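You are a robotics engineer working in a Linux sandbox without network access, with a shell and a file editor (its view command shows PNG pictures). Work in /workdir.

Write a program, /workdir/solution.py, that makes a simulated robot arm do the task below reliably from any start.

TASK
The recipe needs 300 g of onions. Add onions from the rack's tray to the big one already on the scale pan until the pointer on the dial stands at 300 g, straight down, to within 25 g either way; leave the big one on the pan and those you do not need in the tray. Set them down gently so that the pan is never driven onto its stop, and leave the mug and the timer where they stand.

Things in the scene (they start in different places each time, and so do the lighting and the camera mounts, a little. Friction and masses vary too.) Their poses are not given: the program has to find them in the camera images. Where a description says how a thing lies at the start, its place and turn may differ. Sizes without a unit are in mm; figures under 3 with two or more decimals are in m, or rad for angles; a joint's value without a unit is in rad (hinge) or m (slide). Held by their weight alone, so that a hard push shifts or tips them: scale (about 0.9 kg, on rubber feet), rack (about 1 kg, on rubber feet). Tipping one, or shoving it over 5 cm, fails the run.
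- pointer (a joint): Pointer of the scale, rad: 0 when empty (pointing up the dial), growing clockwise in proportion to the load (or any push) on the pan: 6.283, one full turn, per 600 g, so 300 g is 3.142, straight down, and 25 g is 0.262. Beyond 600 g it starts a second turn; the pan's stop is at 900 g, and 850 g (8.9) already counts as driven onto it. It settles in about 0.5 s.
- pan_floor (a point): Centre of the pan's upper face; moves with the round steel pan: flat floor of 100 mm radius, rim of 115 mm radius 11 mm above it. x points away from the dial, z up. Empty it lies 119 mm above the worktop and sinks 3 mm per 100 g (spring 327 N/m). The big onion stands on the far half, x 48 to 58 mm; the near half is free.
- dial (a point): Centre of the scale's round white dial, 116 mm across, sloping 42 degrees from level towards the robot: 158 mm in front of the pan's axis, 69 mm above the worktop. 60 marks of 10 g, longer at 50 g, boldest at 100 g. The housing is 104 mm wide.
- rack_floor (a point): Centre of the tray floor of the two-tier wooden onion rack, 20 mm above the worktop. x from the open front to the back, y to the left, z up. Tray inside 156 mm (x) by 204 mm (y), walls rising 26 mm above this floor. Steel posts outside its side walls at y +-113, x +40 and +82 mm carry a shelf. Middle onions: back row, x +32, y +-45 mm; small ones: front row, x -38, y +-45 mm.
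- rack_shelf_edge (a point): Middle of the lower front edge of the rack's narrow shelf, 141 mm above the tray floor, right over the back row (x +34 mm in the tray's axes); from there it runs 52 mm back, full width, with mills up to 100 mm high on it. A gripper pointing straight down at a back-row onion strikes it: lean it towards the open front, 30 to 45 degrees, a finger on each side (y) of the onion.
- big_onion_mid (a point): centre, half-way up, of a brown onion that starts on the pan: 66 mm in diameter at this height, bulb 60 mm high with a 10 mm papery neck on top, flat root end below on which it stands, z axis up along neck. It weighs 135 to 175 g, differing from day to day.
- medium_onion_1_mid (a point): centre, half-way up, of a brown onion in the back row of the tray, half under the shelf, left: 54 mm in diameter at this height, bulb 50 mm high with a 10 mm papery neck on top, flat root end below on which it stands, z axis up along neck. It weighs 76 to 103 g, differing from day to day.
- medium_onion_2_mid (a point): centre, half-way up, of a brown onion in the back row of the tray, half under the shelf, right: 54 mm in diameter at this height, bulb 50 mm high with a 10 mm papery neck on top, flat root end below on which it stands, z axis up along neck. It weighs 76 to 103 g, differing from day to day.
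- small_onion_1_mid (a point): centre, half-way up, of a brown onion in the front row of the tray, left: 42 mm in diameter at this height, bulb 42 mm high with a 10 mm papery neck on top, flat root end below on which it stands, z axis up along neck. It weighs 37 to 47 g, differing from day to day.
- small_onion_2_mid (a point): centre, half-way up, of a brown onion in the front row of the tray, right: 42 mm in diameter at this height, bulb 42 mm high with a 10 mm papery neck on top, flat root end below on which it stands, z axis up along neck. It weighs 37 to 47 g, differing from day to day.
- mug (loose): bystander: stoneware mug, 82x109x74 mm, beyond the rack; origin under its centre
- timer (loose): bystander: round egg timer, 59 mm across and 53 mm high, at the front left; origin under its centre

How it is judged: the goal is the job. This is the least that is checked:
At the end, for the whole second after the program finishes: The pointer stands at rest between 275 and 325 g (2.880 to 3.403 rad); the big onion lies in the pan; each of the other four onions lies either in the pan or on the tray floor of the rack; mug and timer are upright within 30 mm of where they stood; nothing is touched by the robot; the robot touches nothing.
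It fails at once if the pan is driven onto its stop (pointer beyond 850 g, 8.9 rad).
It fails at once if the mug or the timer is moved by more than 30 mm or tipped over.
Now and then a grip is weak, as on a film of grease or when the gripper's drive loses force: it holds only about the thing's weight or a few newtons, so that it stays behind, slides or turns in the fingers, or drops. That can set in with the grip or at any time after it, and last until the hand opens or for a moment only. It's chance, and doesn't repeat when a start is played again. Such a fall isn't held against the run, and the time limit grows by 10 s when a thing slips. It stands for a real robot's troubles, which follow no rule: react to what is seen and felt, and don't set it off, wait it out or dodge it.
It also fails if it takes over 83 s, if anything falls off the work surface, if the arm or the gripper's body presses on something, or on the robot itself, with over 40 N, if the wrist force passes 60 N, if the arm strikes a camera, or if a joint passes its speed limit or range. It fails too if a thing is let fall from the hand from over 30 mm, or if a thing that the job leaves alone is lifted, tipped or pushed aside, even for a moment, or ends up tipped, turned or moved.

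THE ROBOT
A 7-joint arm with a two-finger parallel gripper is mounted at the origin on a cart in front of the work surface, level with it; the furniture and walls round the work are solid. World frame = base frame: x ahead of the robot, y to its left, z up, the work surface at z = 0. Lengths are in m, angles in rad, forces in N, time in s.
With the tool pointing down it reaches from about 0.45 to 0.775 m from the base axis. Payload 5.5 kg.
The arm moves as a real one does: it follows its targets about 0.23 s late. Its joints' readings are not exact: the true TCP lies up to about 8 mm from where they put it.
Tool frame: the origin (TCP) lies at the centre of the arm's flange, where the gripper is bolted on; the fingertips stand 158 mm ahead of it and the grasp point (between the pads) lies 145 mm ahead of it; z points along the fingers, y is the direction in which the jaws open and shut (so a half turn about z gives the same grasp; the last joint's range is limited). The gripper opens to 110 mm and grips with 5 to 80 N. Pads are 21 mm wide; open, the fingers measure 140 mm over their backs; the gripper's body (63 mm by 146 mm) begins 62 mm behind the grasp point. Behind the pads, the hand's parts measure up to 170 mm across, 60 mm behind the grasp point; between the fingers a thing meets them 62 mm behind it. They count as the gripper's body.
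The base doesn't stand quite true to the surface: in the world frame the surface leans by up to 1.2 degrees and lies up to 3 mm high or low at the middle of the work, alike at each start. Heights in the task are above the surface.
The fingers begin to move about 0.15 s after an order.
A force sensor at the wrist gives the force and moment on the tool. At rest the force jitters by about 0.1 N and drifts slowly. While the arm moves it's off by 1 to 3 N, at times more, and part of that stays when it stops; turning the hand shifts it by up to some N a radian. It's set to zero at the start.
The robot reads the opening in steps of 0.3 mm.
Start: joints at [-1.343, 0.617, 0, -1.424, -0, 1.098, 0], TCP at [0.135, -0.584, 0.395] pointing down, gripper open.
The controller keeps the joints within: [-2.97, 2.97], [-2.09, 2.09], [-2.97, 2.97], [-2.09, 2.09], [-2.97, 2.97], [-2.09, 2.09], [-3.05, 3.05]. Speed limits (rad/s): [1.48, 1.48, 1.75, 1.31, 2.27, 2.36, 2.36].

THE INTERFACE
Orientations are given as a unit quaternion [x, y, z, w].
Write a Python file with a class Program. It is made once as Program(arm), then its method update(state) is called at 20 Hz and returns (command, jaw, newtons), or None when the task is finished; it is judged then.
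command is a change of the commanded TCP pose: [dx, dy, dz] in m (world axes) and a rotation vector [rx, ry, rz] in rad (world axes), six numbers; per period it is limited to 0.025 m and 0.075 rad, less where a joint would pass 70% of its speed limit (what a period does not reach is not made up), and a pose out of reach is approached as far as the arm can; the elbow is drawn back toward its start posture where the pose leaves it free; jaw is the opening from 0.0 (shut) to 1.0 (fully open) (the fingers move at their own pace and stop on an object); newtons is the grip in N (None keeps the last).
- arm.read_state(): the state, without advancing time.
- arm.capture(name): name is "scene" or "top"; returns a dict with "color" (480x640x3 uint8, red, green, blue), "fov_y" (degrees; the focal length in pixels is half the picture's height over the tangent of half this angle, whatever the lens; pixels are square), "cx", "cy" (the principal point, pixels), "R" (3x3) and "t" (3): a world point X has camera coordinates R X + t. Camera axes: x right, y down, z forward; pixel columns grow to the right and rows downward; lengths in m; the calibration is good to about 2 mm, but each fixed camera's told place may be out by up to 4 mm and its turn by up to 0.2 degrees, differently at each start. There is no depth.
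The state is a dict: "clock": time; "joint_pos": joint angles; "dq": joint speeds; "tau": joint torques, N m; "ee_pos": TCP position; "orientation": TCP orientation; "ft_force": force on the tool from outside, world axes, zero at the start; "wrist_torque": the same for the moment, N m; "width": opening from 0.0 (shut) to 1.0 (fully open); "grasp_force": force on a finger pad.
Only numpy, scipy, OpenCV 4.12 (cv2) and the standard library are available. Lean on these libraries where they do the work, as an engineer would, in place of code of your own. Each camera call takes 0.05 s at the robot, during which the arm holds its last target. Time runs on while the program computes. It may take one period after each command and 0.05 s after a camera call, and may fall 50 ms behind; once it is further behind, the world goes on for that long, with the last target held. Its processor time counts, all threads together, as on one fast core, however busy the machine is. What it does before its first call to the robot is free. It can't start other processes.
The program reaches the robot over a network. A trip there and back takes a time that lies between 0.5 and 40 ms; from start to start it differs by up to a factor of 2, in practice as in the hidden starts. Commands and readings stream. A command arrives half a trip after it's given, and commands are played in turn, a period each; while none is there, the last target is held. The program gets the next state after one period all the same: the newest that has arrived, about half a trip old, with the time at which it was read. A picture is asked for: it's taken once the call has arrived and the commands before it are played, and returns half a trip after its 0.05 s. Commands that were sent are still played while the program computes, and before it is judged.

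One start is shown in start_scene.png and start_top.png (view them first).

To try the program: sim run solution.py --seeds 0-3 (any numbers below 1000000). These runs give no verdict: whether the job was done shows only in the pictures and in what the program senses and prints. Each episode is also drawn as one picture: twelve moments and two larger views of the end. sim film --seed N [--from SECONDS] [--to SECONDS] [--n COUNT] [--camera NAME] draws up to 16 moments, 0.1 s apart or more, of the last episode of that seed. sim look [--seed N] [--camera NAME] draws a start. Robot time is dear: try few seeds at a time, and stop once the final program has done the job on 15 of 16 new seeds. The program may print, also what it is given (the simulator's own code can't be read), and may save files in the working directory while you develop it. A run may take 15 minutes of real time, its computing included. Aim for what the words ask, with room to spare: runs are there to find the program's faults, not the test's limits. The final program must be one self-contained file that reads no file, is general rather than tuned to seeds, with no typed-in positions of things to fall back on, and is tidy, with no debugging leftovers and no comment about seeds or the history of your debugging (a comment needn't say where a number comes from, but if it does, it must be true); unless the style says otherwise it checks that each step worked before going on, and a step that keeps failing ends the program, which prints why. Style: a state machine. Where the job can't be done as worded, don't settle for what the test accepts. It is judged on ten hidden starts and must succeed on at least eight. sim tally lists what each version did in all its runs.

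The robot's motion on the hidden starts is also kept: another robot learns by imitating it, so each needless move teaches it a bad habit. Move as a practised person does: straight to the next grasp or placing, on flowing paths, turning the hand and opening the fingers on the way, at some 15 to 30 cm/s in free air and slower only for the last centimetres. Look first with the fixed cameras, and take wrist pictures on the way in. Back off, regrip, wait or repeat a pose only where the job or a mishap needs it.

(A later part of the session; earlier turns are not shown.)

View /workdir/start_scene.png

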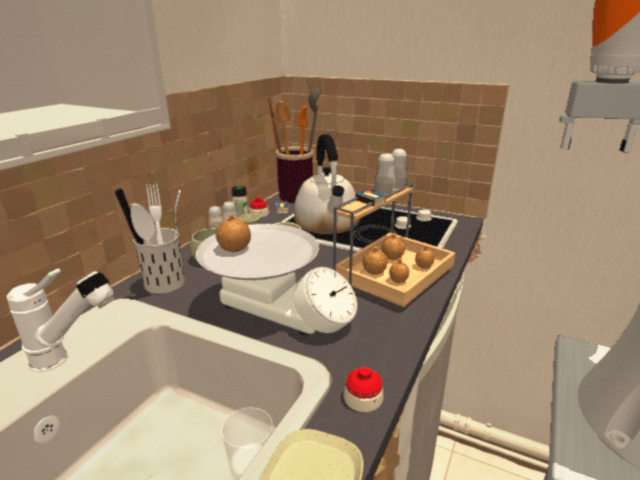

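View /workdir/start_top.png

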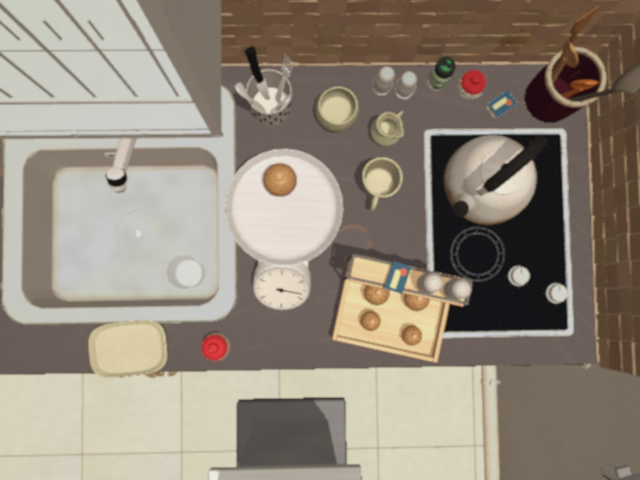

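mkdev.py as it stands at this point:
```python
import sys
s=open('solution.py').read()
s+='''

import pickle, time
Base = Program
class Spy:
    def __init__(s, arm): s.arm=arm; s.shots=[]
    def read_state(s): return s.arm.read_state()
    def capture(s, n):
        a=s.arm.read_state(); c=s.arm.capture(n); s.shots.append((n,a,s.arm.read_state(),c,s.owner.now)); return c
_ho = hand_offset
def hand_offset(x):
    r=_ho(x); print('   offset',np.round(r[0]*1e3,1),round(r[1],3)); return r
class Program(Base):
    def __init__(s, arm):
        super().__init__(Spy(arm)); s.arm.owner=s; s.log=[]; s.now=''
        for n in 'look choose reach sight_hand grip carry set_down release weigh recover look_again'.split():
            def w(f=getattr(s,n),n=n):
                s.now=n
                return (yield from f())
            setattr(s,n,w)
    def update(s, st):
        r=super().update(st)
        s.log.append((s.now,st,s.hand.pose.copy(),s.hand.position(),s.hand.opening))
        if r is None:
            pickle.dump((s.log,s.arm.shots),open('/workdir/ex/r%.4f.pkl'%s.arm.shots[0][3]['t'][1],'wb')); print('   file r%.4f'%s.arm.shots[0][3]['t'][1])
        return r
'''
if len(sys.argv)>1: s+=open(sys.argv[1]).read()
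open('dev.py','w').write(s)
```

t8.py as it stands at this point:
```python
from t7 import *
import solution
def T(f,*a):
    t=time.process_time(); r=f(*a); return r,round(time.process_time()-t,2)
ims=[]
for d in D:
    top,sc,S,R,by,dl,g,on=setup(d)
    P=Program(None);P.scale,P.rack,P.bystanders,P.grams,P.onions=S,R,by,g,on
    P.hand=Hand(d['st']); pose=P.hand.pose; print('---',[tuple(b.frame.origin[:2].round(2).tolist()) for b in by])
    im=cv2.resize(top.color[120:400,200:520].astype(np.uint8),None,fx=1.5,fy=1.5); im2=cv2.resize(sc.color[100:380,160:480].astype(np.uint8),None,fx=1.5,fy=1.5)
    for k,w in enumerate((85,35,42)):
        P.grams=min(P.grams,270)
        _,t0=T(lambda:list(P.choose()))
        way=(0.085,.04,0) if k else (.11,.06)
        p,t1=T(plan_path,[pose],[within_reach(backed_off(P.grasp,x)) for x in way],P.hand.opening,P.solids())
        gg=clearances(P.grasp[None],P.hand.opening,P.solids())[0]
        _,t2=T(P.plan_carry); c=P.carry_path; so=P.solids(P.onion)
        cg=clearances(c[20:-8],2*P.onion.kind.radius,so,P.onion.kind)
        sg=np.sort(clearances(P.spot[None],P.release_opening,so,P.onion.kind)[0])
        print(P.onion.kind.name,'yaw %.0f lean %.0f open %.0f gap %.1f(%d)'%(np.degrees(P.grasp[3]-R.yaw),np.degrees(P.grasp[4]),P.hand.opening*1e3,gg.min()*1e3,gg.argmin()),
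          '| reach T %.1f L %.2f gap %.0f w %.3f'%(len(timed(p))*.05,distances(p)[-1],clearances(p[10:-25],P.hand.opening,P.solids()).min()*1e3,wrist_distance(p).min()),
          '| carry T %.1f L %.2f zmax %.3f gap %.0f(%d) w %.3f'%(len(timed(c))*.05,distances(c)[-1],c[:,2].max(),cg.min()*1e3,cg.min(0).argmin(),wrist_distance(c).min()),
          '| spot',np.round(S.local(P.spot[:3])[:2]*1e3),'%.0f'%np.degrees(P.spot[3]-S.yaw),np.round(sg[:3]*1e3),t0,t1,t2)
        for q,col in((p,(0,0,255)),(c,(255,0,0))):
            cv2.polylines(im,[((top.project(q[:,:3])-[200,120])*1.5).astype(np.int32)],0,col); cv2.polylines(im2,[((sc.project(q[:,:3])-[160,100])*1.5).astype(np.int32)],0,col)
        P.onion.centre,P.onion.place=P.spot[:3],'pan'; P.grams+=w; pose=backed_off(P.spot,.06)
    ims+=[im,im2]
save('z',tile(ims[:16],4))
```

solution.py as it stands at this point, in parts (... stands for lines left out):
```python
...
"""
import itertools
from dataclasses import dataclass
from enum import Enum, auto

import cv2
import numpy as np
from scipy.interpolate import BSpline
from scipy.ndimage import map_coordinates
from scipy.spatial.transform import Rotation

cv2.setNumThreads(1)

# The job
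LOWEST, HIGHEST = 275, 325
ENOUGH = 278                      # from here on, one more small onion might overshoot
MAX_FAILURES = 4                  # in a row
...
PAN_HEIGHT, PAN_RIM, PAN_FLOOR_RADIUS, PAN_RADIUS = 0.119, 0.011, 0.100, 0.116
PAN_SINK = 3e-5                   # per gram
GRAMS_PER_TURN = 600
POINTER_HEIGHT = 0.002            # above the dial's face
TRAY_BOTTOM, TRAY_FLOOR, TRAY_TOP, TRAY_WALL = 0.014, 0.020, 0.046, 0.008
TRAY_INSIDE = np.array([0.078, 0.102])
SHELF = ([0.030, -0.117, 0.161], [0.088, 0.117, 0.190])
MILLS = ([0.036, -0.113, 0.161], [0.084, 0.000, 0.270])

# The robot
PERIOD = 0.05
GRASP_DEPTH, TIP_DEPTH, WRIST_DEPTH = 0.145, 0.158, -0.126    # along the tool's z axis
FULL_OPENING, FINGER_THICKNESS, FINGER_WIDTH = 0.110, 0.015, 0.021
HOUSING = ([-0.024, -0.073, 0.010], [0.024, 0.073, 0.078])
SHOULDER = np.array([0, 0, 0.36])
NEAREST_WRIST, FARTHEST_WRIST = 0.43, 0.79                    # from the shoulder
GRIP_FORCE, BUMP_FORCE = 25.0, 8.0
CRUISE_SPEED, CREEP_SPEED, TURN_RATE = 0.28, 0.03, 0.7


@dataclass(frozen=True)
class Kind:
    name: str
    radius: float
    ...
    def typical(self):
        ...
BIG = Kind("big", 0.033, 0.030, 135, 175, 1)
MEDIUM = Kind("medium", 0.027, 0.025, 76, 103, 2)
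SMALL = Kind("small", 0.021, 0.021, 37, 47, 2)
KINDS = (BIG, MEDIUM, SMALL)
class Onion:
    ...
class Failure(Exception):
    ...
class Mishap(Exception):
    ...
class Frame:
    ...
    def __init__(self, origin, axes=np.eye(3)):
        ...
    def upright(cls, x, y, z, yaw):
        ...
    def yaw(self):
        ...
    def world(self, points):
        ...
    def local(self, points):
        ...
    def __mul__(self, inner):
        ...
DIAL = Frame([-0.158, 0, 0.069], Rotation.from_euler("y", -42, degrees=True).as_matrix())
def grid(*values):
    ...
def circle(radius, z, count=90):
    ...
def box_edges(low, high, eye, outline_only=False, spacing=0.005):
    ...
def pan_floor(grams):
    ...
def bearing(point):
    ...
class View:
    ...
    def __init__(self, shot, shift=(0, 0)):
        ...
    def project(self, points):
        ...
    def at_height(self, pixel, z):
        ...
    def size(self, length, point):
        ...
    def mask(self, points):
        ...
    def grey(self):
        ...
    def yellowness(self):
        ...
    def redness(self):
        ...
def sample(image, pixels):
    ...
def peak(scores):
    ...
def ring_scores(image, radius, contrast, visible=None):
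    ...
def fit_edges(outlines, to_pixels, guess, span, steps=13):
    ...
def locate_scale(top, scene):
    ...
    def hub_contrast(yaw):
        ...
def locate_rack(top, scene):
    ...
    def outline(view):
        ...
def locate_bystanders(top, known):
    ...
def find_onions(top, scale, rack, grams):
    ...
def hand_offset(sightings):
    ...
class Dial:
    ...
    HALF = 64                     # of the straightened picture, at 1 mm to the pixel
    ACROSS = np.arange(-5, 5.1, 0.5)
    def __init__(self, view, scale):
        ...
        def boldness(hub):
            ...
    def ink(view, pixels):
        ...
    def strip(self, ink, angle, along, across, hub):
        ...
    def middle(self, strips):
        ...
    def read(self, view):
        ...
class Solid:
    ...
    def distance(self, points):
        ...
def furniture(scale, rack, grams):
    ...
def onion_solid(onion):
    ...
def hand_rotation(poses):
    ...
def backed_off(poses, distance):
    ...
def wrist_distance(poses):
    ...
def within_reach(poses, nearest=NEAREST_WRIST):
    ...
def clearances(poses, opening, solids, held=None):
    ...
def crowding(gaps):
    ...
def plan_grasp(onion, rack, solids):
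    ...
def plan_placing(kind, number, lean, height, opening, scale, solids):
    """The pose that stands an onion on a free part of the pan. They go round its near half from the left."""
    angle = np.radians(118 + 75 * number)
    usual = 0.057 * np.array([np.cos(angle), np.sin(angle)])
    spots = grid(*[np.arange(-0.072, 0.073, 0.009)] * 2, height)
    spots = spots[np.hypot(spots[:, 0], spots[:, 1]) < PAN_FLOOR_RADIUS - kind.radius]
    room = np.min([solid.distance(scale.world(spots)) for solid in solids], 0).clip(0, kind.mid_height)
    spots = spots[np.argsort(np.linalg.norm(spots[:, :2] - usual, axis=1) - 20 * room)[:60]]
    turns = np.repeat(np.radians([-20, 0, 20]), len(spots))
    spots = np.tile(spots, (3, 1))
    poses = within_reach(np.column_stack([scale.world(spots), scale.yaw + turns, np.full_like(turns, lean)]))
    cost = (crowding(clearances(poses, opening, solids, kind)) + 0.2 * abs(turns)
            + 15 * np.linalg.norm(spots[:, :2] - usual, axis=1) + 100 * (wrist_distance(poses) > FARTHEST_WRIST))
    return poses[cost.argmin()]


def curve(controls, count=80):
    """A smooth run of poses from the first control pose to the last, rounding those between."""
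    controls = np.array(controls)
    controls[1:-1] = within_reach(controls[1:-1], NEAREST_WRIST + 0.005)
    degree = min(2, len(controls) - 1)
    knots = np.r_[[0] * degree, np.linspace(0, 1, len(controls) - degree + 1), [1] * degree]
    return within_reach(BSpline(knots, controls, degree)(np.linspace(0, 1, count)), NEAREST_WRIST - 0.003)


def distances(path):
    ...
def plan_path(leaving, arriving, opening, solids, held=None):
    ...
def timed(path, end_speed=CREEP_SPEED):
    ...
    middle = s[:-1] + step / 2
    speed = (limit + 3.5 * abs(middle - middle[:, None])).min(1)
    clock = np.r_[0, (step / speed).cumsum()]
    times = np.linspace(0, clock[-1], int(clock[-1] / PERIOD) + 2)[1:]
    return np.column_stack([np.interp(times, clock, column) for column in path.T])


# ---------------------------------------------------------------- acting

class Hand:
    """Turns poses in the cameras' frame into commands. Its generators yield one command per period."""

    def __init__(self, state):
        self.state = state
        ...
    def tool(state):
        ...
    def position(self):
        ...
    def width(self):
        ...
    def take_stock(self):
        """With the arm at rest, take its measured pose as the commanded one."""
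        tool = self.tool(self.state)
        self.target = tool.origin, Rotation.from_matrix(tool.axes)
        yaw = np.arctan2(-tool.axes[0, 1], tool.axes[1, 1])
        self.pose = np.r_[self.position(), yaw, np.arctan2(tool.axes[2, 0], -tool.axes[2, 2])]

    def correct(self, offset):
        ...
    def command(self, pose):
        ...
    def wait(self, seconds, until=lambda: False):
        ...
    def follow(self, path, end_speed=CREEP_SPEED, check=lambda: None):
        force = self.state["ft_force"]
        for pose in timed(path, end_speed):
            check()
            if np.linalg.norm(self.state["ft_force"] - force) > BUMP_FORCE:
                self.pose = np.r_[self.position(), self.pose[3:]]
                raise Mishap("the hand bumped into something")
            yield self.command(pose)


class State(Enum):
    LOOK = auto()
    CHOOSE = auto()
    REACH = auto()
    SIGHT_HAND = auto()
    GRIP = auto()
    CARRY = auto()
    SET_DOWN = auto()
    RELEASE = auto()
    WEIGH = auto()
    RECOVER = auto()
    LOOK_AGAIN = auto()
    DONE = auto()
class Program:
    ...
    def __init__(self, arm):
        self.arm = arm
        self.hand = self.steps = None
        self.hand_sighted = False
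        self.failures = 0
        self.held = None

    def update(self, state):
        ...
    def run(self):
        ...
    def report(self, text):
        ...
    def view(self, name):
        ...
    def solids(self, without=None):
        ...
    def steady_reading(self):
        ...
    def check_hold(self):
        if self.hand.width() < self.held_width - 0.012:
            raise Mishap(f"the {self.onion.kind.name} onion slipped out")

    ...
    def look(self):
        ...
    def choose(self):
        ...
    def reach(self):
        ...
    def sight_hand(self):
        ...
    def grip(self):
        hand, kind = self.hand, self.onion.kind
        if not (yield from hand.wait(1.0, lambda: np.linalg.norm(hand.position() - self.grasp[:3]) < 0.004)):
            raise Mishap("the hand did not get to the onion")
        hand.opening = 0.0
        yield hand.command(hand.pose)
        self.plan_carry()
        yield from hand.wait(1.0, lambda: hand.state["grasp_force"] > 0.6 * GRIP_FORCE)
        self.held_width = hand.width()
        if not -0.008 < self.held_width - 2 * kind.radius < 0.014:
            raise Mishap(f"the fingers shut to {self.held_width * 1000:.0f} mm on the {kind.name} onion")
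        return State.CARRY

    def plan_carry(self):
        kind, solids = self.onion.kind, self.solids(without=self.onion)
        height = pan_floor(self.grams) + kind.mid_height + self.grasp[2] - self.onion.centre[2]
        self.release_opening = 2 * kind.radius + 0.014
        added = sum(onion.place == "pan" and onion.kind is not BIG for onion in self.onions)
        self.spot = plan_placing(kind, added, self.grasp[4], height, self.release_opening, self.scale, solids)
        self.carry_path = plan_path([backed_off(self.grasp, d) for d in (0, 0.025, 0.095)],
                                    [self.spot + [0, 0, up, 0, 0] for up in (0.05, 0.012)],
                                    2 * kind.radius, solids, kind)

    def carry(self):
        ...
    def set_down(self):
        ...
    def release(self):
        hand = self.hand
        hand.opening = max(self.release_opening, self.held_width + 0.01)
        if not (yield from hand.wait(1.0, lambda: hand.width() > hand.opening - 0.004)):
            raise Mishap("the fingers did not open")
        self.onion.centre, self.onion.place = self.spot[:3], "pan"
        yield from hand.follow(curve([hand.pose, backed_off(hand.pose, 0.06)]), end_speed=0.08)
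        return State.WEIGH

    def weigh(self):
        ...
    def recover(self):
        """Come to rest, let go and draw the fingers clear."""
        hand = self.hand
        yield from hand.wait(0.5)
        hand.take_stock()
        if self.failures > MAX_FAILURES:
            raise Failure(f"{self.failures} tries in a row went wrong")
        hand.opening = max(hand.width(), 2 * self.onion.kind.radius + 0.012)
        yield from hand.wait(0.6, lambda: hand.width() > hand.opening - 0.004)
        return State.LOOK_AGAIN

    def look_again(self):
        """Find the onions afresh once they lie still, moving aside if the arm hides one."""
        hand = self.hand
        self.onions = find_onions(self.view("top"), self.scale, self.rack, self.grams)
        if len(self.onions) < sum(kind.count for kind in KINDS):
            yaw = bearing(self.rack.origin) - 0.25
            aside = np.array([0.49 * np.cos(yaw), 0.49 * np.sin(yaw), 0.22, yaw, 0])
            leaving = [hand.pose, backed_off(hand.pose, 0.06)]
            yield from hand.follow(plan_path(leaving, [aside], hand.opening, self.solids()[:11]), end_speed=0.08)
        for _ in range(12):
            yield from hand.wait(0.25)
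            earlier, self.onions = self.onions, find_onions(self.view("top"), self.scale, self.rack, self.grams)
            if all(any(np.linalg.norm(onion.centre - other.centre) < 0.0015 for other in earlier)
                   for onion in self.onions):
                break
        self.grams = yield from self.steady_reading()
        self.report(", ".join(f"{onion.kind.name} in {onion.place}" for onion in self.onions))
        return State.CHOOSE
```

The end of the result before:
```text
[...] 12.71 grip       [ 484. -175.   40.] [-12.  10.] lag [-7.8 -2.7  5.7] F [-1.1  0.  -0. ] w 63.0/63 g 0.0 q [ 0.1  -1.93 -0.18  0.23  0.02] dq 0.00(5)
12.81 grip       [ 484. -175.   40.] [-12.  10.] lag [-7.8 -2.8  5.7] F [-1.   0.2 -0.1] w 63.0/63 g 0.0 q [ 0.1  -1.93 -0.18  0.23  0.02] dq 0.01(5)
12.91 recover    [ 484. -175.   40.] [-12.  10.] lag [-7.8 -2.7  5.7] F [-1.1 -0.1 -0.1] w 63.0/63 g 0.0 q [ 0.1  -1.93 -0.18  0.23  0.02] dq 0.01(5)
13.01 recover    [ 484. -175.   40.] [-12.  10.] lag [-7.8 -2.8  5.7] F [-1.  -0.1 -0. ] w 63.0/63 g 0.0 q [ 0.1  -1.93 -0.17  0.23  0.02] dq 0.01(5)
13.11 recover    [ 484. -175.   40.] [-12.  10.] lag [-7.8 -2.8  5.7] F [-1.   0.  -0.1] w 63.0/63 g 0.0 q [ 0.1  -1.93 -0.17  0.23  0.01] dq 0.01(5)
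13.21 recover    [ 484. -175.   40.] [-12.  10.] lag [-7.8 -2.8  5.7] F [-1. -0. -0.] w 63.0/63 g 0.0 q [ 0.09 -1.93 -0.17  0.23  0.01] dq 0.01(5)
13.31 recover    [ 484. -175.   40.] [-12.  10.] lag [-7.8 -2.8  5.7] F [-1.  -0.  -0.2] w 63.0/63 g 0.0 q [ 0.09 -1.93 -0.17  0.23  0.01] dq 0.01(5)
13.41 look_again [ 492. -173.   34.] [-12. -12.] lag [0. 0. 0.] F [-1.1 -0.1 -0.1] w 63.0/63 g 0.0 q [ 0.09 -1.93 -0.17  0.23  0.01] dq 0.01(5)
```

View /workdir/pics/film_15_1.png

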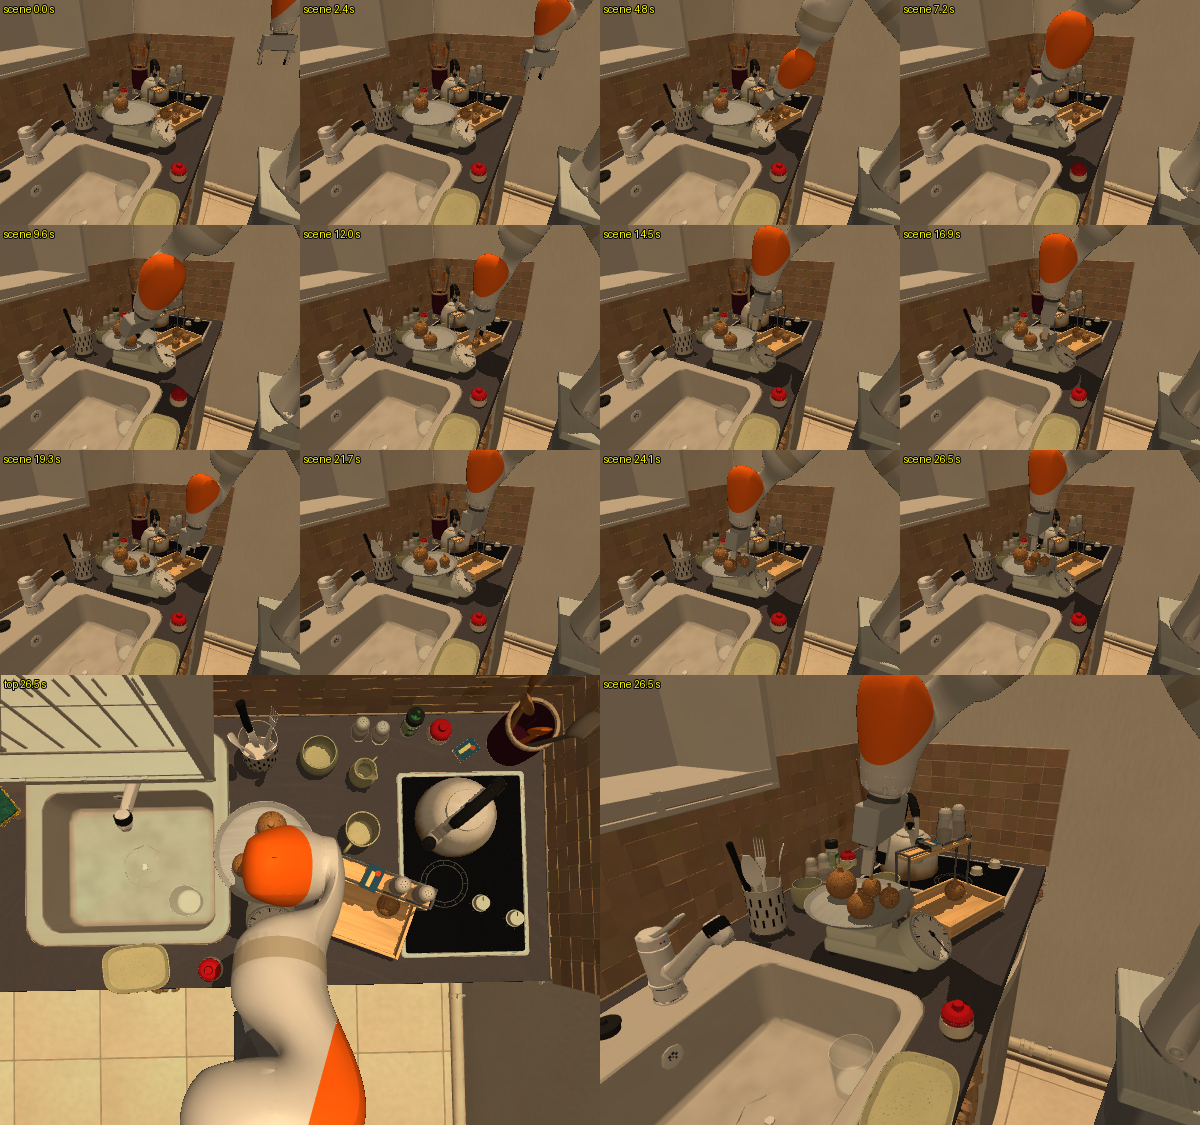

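```bash
cd /workdir; python3 - <<'E'
s=open('solution.py').read()
def rep(a,b):
    global s
    assert s.count(a)==1,(s.count(a),a); s=s.replace(a,b)
rep('''SHOULDER = np.array([0, 0, 0.36])
''','''JOINT_AXES = np.array([[0, 0, 1], [0, 1, 0], [0, 0, 1], [0, -1, 0], [0, 0, 1], [0, 1, 0], [0, 0, 1]], float)
LINKS = (0.36, 0, 0.42, 0, 0.40, 0, 0.126)                    # each from its joint on, along z
JOINT_SPEEDS = 0.5 * np.array([1.48, 1.48, 1.75, 1.31, 2.27, 2.36, 2.36])
SHOULDER = np.array([0, 0, LINKS[0]])
''')
rep("LINKS = (0.36, 0, 0.42, 0, 0.40, 0, 0.126)","LINKS = (0.36, 0.42, 0, 0.40, 0, 0.126, 0)")
rep("GRIP_FORCE, BUMP_FORCE = 25.0, 8.0","GRIP_FORCE, BUMP_FORCE = 20.0, 12.0")
rep("CRUISE_SPEED, CREEP_SPEED, TURN_RATE = 0.28, 0.03, 0.7","CRUISE_SPEED, CREEP_SPEED, TURN_RATE = 0.28, 0.035, 0.9")
a=s.index("def timed"); b=s.index("# ---------------------------------------------------------------- acting")
s=s[:a]+'''def joint_steps(path, joints):
    """The least joint motion for each step along the path, starting from these joint angles."""
    turns = (hand_rotation(path[1:]) * hand_rotation(path[:-1]).inv()).as_rotvec()
    steps = []
    for motion in np.hstack([np.diff(path[:, :3], axis=0), turns]):
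        link, origins, axes = Frame(np.zeros(3)), [], []
        for axis, angle, length in zip(JOINT_AXES, joints, LINKS):
            origins.append(link.origin)
            axes.append(link.axes @ axis)
            turn = cv2.Rodrigues(axis * angle)[0]
            link *= Frame(length * turn[:, 2], turn)
        jacobian = np.hstack([np.cross(axes, link.world([0, 0, GRASP_DEPTH]) - origins), axes]).T
        steps.append(np.linalg.lstsq(jacobian, motion)[0])
        joints = joints + steps[-1]
    return np.array(steps)


def timed(path, joints, end_speed):
    """The path as one pose per period: easing in and out, slower in bends and where a joint would race."""
    s = distances(path)
    limit = np.full(len(path) - 1, CRUISE_SPEED)
    step = np.diff(s).clip(1e-6)
    heading = np.diff(path[:, :3], axis=0) / step[:, None]
    bend = np.linalg.norm(np.gradient(heading, axis=0), axis=1)
    for seconds in (np.sqrt(bend * step / 0.9),
                    np.linalg.norm(np.diff(path[:, 3:], axis=0), axis=1) / TURN_RATE,
                    (abs(joint_steps(path, joints)) / JOINT_SPEEDS).max(1)):
        limit = np.minimum(limit, step / seconds.clip(1e-6))
    limit, places = np.r_[CREEP_SPEED, limit, end_speed], np.r_[0, s[:-1] + step / 2, s[-1]]
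    fine = np.linspace(0, s[-1], 400)
    speed = (limit + 3.5 * abs(places - fine[:, None])).min(1)
    clock = cumulative_trapezoid(1 / speed, fine, initial=0)
    reached = np.interp(np.linspace(0, clock[-1], int(clock[-1] / PERIOD) + 2)[1:], clock, fine)
    return np.column_stack([np.interp(reached, s, column) for column in path.T])


'''+s[b:]
rep("from scipy.interpolate","from scipy.integrate import cumulative_trapezoid\nfrom scipy.interpolate")
rep("def curve(controls, count=80):","def curve(controls, count=60):")
rep("np.arctan2(tool.axes[2, 0], -tool","np.arctan2(-tool.axes[2, 0], -tool")
rep('''        force = self.state["ft_force"]
        for pose in timed(path, end_speed):
            check()
            if np.linalg.norm(self.state["ft_force"] - force) > BUMP_FORCE:
                self.pose = np.r_[self.position(), self.pose[3:]]
                raise''','''        force = self.state["ft_force"]
        for pose in timed(path, self.state["joint_pos"], end_speed):
            check()
            if np.linalg.norm(self.state["ft_force"]) > max(BUMP_FORCE, np.linalg.norm(force) + 5):
                self.pose = np.r_[self.position(), self.pose[3:]]
                raise''')
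rep("turns = np.repeat(np.radians([-20, 0, 20]), len(spots))","turns = np.repeat(np.radians([-15, 0, 15]), len(spots))")
rep('''    poses = within_reach(np.column_stack([scale.world(spots), scale.yaw + turns, np.full_like(turns, lean)]))
    cost = (crowding(clearances(poses, opening, solids, kind)) + 0.2 * abs(turns)''','''    points = scale.world(spots)
    poses = within_reach(np.column_stack([points, bearing(points) + turns, np.full_like(turns, lean)]))
    cost = (crowding(clearances(poses, opening, solids, kind)) + 0.6 * abs(turns)''')
rep('''        self.plan_carry()
''','''        self.plan_carry([backed_off(self.grasp, d) for d in (0, 0.025, 0.095)])
''')
rep("def plan_carry(self):","def plan_carry(self, leaving):")
rep('''plan_path([backed_off(self.grasp, d) for d in (0, 0.025, 0.095)],
                                    [self.spot''','''plan_path(leaving, [self.spot''')
rep('''        return State.CARRY

    def plan''','''        self.holding = True
        return State.CARRY

    def plan''')
rep("        self.held = None\n","        self.holding = False\n")
rep('''        hand.opening = max(self.release_opening, self.held_width + 0.01)
''','''        hand.opening, self.holding = max(self.release_opening, self.held_width + 0.01), False
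''')
rep('''        if self.hand.width() < self.held_width - 0.012:
            raise''','''        if self.hand.width() < self.held_width - 0.012:
            self.holding = False
            raise''')
rep('''        """Come to rest, let go and draw the fingers clear."""''','''        """Come to rest. Carry on with an onion that is still held; else open and draw the fingers clear."""''')
rep('''        hand.opening = max(hand.width(), 2 * self.onion.kind.radius + 0.012)
        yield from hand.wait(0.6, lambda: hand.width() > hand.opening - 0.004)
''','''        if self.holding:
            self.check_hold()
            self.plan_carry([hand.pose, backed_off(hand.pose, 0.04)])
            return State.CARRY
        hand.opening = max(hand.width(), 2 * self.onion.kind.radius + 0.012)
        yield from hand.wait(0.6, lambda: hand.width() > hand.opening - 0.004)
        if clearances(hand.pose[None], hand.opening, self.solids()).min() < 0.012:
            yield from hand.follow(curve([hand.pose, backed_off(hand.pose, 0.06)]), end_speed=0.08)
''')
rep('''            leaving = [hand.pose, backed_off(hand.pose, 0.06)]
            yield from hand.follow(plan_path(leaving, [aside], hand.opening, self.solids()[:11]), end_speed=0.08)''','''            yield from hand.follow(plan_path([hand.pose], [aside], hand.opening, self.solids()), end_speed=0.08)''')
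open('solution.py','w').write(s)
s=open('t8.py').read()
s=s.replace("len(timed(p))","len(timed(p,q0,.035))").replace("len(timed(c))","len(timed(c,q1,.035))").replace("T(P.plan_carry); c=P.carry_path;","T(P.plan_carry,[backed_off(P.grasp, d) for d in (0, 0.025, 0.095)]); c=P.carry_path; q1=q0+joint_steps(p,q0).sum(0)+(0 if k else joint_steps(curve([p[-1],P.grasp]),q0+joint_steps(p,q0).sum(0)).sum(0));")
s=s.replace("pose=P.hand.pose;","pose=P.hand.pose;q0=d['st']['joint_pos'];").replace("pose=backed_off(P.spot,.06)","pose=backed_off(P.spot,.06);q0=q1+joint_steps(np.vstack([c,curve([c[-1],pose])]),q1).sum(0);print('      ',q1,q0,T(timed,c,q1,.03)[1]) if d is D[0] else 0")
open('t8.py','w').write(s)
E
python3 t8.py | cut -c1-200; python3 mkdev.py; sim run dev.py --seeds 0,2,7
```

```text
--- [(0.75, -0.22), (0.9, -0.12), (0.55, 0.17), (0.76, -0.38), (0.9, 0.02), (0.96, 0.57), (0.39, 0.17), (0.96, -0.41)]
medium yaw 0 lean 37 open 67 gap 6.7(21) | reach T 2.8 L 0.59 gap 85 w 0.427 | carry T 2.3 L 0.43 zmax 0.187 gap 26(21) w 0.430 | spot [-27.  36.] 13 [-0. 18. 19.] 0.02 0.01 0.1
       [-0.395  0.828  0.032 -2.02  -0.245 -0.354  0.083] [ 0.102  0.55   0.02  -1.911 -0.385  0.037  0.385] 0.02
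small yaw 0 lean 10 open 63 gap 8.9(1) | reach T 2.1 L 0.38 gap 31 w 0.438 | carry T 2.1 L 0.36 zmax 0.175 gap 26(5) w 0.457 | spot [-63. -18.] 24 [ 2. 17. 19.] 0.02 0.01 0.02
       [-0.505  0.746  0.188 -1.963 -0.318  0.282  0.121] [-0.297  0.664  0.463 -1.592 -0.322  0.792 -0.039] 0.02
small yaw 0 lean 10 open 63 gap 8.9(1) | reach T 2.4 L 0.42 gap 43 w 0.449 | carry T 2.5 L 0.50 zmax 0.250 gap 20(5) w 0.485 | spot [ -0. -54.] 6 [ 2. 12. 18.] 0.02 0.07 0.18
       [-0.711  0.773  0.228 -1.906 -0.286  0.325 -0.092] [-0.241  0.741  0.366 -1.429 -0.326  0.853  0.237] 0.02
--- [(0.89, -0.12), (0.72, -0.21), (0.78, -0.41), (0.54, 0.17), (0.72, -0.48), (0.4, 0.15), (0.96, -0.41)]
medium yaw 0 lean 32 open 67 gap 6.7(21) | reach T 2.9 L 0.62 gap 72 w 0.427 | carry T 2.1 L 0.36 zmax 0.187 gap 20(10) w 0.431 | spot [-27.  45.] 2 [-0. 12. 20.] 0.02 0.01 0.03
small yaw 0 lean 10 open 63 gap 8.9(1) | reach T 2.0 L 0.32 gap 28 w 0.457 | carry T 1.8 L 0.29 zmax 0.175 gap 22(10) w 0.480 | spot [-63. -18.] 11 [ 2. 14. 19.] 0.02 0.01 0.02
small yaw 0 lean 10 open 63 gap 8.9(1) | reach T 2.1 L 0.34 gap 33 w 0.484 | carry T 2.2 L 0.42 zmax 0.210 gap 23(19) w 0.484 | spot [ -9. -45.] -6 [ 2. 15. 15.] 0.02 0.01 0.12
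--- [(0.9, -0.12), (0.74, -0.24), (0.76, -0.38), (0.42, 0.19), (0.96, -0.41)]
medium yaw 0 lean 32 open 64 gap 5.2(19) | reach T 3.2 L 0.65 gap 60 w 0.427 | carry T 2.1 L 0.37 zmax 0.202 gap 23(10) w 0.453 | spot [-27.  36.] 13 [-0. 17. 19.] 0.02 0.01 0.04
small yaw 0 lean 10 open 63 gap 8.9(1) | reach T 1.9 L 0.31 gap 22 w 0.485 | carry T 2.0 L 0.28 zmax 0.175 gap 20(10) w 0.508 | spot [-63. -18.] 24 [ 2. 17. 19.] 0.02 0.01 0.02
small yaw 0 lean 10 open 63 gap 8.9(1) | reach T 2.0 L 0.34 gap 35 w 0.488 | carry T 2.1 L 0.37 zmax 0.175 gap 21(5) w 0.489 | spot [ -0. -45.] 6 [ 2. 14. 14.] 0.02 0.01 0.02
--- [(0.9, -0.12), (0.7, -0.21), (0.79, -0.42), (0.54, 0.17), (0.41, 0.19), (0.96, -0.42)]
medium yaw 0 lean 32 open 64 gap 5.2(18) | reach T 2.8 L 0.58 gap 57 w 0.427 | carry T 2.1 L 0.37 zmax 0.188 gap 25(5) w 0.431 | spot [-27.  45.] 4 [ 0. 11. 20.] 0.02 0.01 0.03
small yaw 0 lean 10 open 58 gap 8.3(21) | reach T 2.0 L 0.32 gap 21 w 0.440 | carry T 1.9 L 0.29 zmax 0.175 gap 24(10) w 0.446 | spot [-63. -18.] 13 [ 2. 15. 19.] 0.02 0.0 0.02
small yaw 0 lean 10 open 63 gap 8.9(1) | reach T 2.1 L 0.35 gap 26 w 0.450 | carry T 2.3 L 0.42 zmax 0.193 gap 13(20) w 0.449 | spot [ -9. -45.] -4 [ 2. 15. 17.] 0.02 0.01 0.12
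--- [(0.89, -0.12), (0.72, -0.24), (0.78, -0.42), (0.89, 0.02), (0.72, -0.48), (0.41, 0.16)]
medium yaw 0 lean 32 open 64 gap 5.2(21) | reach T 3.2 L 0.65 gap 65 w 0.427 | carry T 2.1 L 0.37 zmax 0.188 gap 25(10) w 0.445 | spot [-27.  36.] 13 [-0. 17. 19.] 0.02 0.01 0.03
small yaw 0 lean 10 open 58 gap 8.3(17) | reach T 2.0 L 0.32 gap 23 w 0.484 | carry T 2.0 L 0.29 zmax 0.175 gap 23(10) w 0.508 | spot [-63. -18.] 24 [ 2. 17. 19.] 0.02 0.01 0.02
small yaw 0 lean 10 open 63 gap 8.9(1) | reach T 2.1 L 0.35 gap 40 w 0.486 | carry T 2.2 L 0.41 zmax 0.175 gap 16(17) w 0.479 | spot [ -0. -54.] 5 [ 2. 12. 18.] 0.02 0.01 0.07
--- [(0.89, -0.12), (0.74, -0.22), (0.78, -0.41), (0.7, -0.47), (0.4, 0.12), (0.96, -0.41)]
medium yaw 0 lean 32 open 64 gap 5.2(20) | reach T 3.0 L 0.62 gap 52 w 0.427 | carry T 2.2 L 0.40 zmax 0.188 gap 26(5) w 0.431 | spot [-27.  45.] 12 [-0. 10. 19.] 0.02 0.01 0.03
small yaw 0 lean 10 open 63 gap 8.9(1) | reach T 2.1 L 0.35 gap 27 w 0.454 | carry T 2.0 L 0.33 zmax 0.175 gap 28(10) w 0.455 | spot [-63. -18.] 7 [ 2. 12. 18.] 0.02 0.01 0.02
small yaw 0 lean 10 open 70 gap 8.9(1) | reach T 2.2 L 0.38 gap 30 w 0.439 | carry T 2.4 L 0.45 zmax 0.193 gap 19(17) w 0.439 | spot [ -0. -54.] 3 [ 2. 12. 18.] 0.02 0.01 0.11
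--- [(0.9, -0.12), (0.73, -0.18), (0.79, -0.42), (0.71, -0.48), (0.4, 0.15), (0.96, -0.42)]
medium yaw 0 lean 28 open 67 gap 6.7(21) | reach T 2.8 L 0.58 gap 59 w 0.427 | carry T 2.1 L 0.39 zmax 0.188 gap 21(5) w 0.430 | spot [-27.  45.] 2 [-0. 11. 20.] 0.02 0.01 0.05
small yaw 0 lean 10 open 63 gap 8.9(1) | reach T 2.1 L 0.34 gap 28 w 0.432 | carry T 2.0 L 0.32 zmax 0.175 gap 21(5) w 0.434 | spot [-63. -18.] 11 [ 2. 14. 19.] 0.02 0.01 0.03
small yaw 0 lean 10 open 63 gap 8.9(1) | reach T 2.2 L 0.38 gap 29 w 0.429 | carry T 2.5 L 0.49 zmax 0.250 gap 24(5) w 0.434 | spot [ -0. -54.] 8 [ 2. 12. 17.] 0.02 0.1 0.17
--- [(0.9, -0.12), (0.75, -0.21), (0.78, -0.41), (0.73, -0.49)]
medium yaw 10 lean 32 open 67 gap 6.7(19) | reach T 3.0 L 0.64 gap 81 w 0.427 | carry T 2.1 L 0.37 zmax 0.202 gap 19(10) w 0.450 | spot [-27.  36.] 5 [ 0. 19. 19.] 0.02 0.01 0.06
small yaw 30 lean 15 open 70 gap 8.7(1) | reach T 2.1 L 0.31 gap 21 w 0.432 | carry T 1.8 L 0.29 zmax 0.185 gap 25(18) w 0.498 | spot [-63. -18.] 15 [ 2. 11. 19.] 0.13 0.01 0.02
small yaw 0 lean 10 open 58 gap 8.3(15) | reach T 2.0 L 0.32 gap 31 w 0.486 | carry T 2.0 L 0.34 zmax 0.175 gap 27(15) w 0.512 | spot [ -9. -54.] -3 [ 2. 11. 16.] 0.01 0.0 0.02
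--- [(0.74, -0.22), (0.9, -0.12), (0.79, -0.41), (0.73, -0.48), (0.4, 0.09), (0.96, -0.41)]
medium yaw 0 lean 32 open 64 gap 5.2(18) | reach T 2.9 L 0.62 gap 89 w 0.427 | carry T 2.1 L 0.40 zmax 0.188 gap 22(5) w 0.431 | spot [-27.  36.] 12 [ 0. 18. 19.] 0.02 0.01 0.05
small yaw 0 lean 10 open 63 gap 8.9(1) | reach T 2.1 L 0.36 gap 31 w 0.455 | carry T 2.0 L 0.33 zmax 0.175 gap 28(5) w 0.474 | spot [-63. -18.] 23 [ 2. 16. 19.] 0.02 0.01 0.02
small yaw 0 lean 10 open 63 gap 8.9(1) | reach T 2.2 L 0.40 gap 43 w 0.476 | carry T 2.5 L 0.49 zmax 0.250 gap 28(6) w 0.494 | spot [ -0. -45.] 5 [ 2. 13. 15.] 0.02 0.03 0.17
--- [(0.9, -0.12), (0.72, -0.22), (0.79, -0.41), (0.71, -0.47), (0.97, 0.57), (0.41, 0.18), (0.96, -0.41)]
medium yaw 0 lean 32 open 64 gap 5.2(22) | reach T 2.8 L 0.59 gap 90 w 0.427 | carry T 2.2 L 0.43 zmax 0.180 gap 21(10) w 0.430 | spot [-27.  45.] 5 [ 0. 11. 20.] 0.02 0.01 0.08
small yaw 0 lean 10 open 58 gap 8.3(18) | reach T 2.2 L 0.38 gap 20 w 0.439 | carry T 2.1 L 0.36 zmax 0.175 gap 21(5) w 0.451 | spot [-63. -18.] 15 [ 2. 15. 19.] 0.02 0.01 0.04
small yaw 0 lean 10 open 63 gap 8.9(1) | reach T 2.4 L 0.45 gap 22 w 0.490 | carry T 2.5 L 0.50 zmax 0.249 gap 24(5) w 0.490 | spot [ -9. -54.] -3 [ 2. 11. 15.] 0.01 0.14 0.18
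--- [(0.9, -0.12), (0.76, -0.18), (0.78, -0.41), (0.95, -0.24), (0.54, 0.17), (0.9, 0.02), (0.73, -0.48), (0.96, -0.41)]
medium yaw 0 lean 32 open 64 gap 5.2(20) | reach T 2.8 L 0.60 gap 88 w 0.427 | carry T 2.2 L 0.43 zmax 0.188 gap 25(5) w 0.429 | spot [-27.  36.] 12 [-0. 18. 20.] 0.02 0.01 0.1
small yaw 0 lean 10 open 58 gap 8.3(21) | reach T 2.2 L 0.38 gap 28 w 0.458 | carry T 2.1 L 0.36 zmax 0.175 gap 23(5) w 0.473 | spot [-63. -18.] 23 [ 2. 16. 19.] 0.02 0.01 0.03
small yaw 0 lean 10 open 63 gap 8.9(1) | reach T 2.4 L 0.43 gap 43 w 0.468 | carry T 2.5 L 0.51 zmax 0.249 gap 30(5) w 0.506 | spot [ -0. -54.] 4 [ 2. 12. 17.] 0.02 0.08 0.18
--- [(0.75, -0.25), (0.89, -0.12), (0.78, -0.42), (0.38, 0.19), (0.96, -0.41)]
medium yaw 0 lean 36 open 67 gap 6.7(18) | reach T 2.8 L 0.59 gap 57 w 0.427 | carry T 2.1 L 0.39 zmax 0.187 gap 20(5) w 0.430 | spot [-27.  36.] 14 [-0. 17. 19.] 0.01 0.01 0.06
small yaw 0 lean 10 open 63 gap 8.9(1) | reach T 2.1 L 0.35 gap 22 w 0.435 | carry T 2.0 L 0.32 zmax 0.175 gap 26(10) w 0.451 | spot [-63. -18.] 25 [ 2. 17. 19.] 0.02 0.0 0.02
small yaw 0 lean 10 open 63 gap 8.9(1) | reach T 2.2 L 0.38 gap 41 w 0.436 | carry T 2.3 L 0.42 zmax 0.175 gap 20(18) w 0.436 | spot [ -0. -54.] 6 [ 2. 12. 18.] 0.01 0.0 0.03
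seed 0: ran (17.54 s, 0.29 s of it while the program computed)
  peaks (forces smoothed over 0.04 s; joint_speed as a share of its limit): {'wrist_N': 4.79, 'joint_speed': 0.47}
  printed:
      0.4 s  5 onions seen, the dial shows 154 g
       offset [ 1.4 -3.4  2.9] 0.42
      9.2 s  medium onion added, the dial shows 255 g
     16.2 s  small onion added, the dial shows 297 g
     16.2 s  done, the dial shows 297 g
       file r0.5888
seed 2: ran (17.22 s, 0.34 s of it while the program computed)
  peaks (forces smoothed over 0.04 s; joint_speed as a share of its limit): {'wrist_N': 6.22, 'joint_speed': 0.51}
  printed:
      0.4 s  5 onions seen, the dial shows 155 g
       offset [ 1.7 -4.   2.6] 0.428
      9.4 s  medium onion added, the dial shows 250 g
     15.8 s  small onion added, the dial shows 291 g
     15.8 s  done, the dial shows 291 g
       file r0.5738
seed 7: ran (24.48 s, 0.3 s of it while the program computed)
  peaks (forces smoothed over 0.04 s; joint_speed as a share of its limit): {'wrist_N': 6.68, 'joint_speed': 0.46}
  printed:
      0.4 s  5 onions seen, the dial shows 151 g
       offset [ 1.1 -5.7  1.1] 0.413
      9.1 s  medium onion added, the dial shows 227 g
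     15.8 s  small onion added, the dial shows 265 g
     23.1 s  small onion added, the dial shows 306 g
     23.1 s  done, the dial shows 306 g
       file r0.5656
seed 0 drawn, picture: /workdir/pics/film_18_0.png
seed 2 drawn, picture: /workdir/pics/film_18_2.png
seed 7 drawn, picture: /workdir/pics/film_18_7.png
3 run
```

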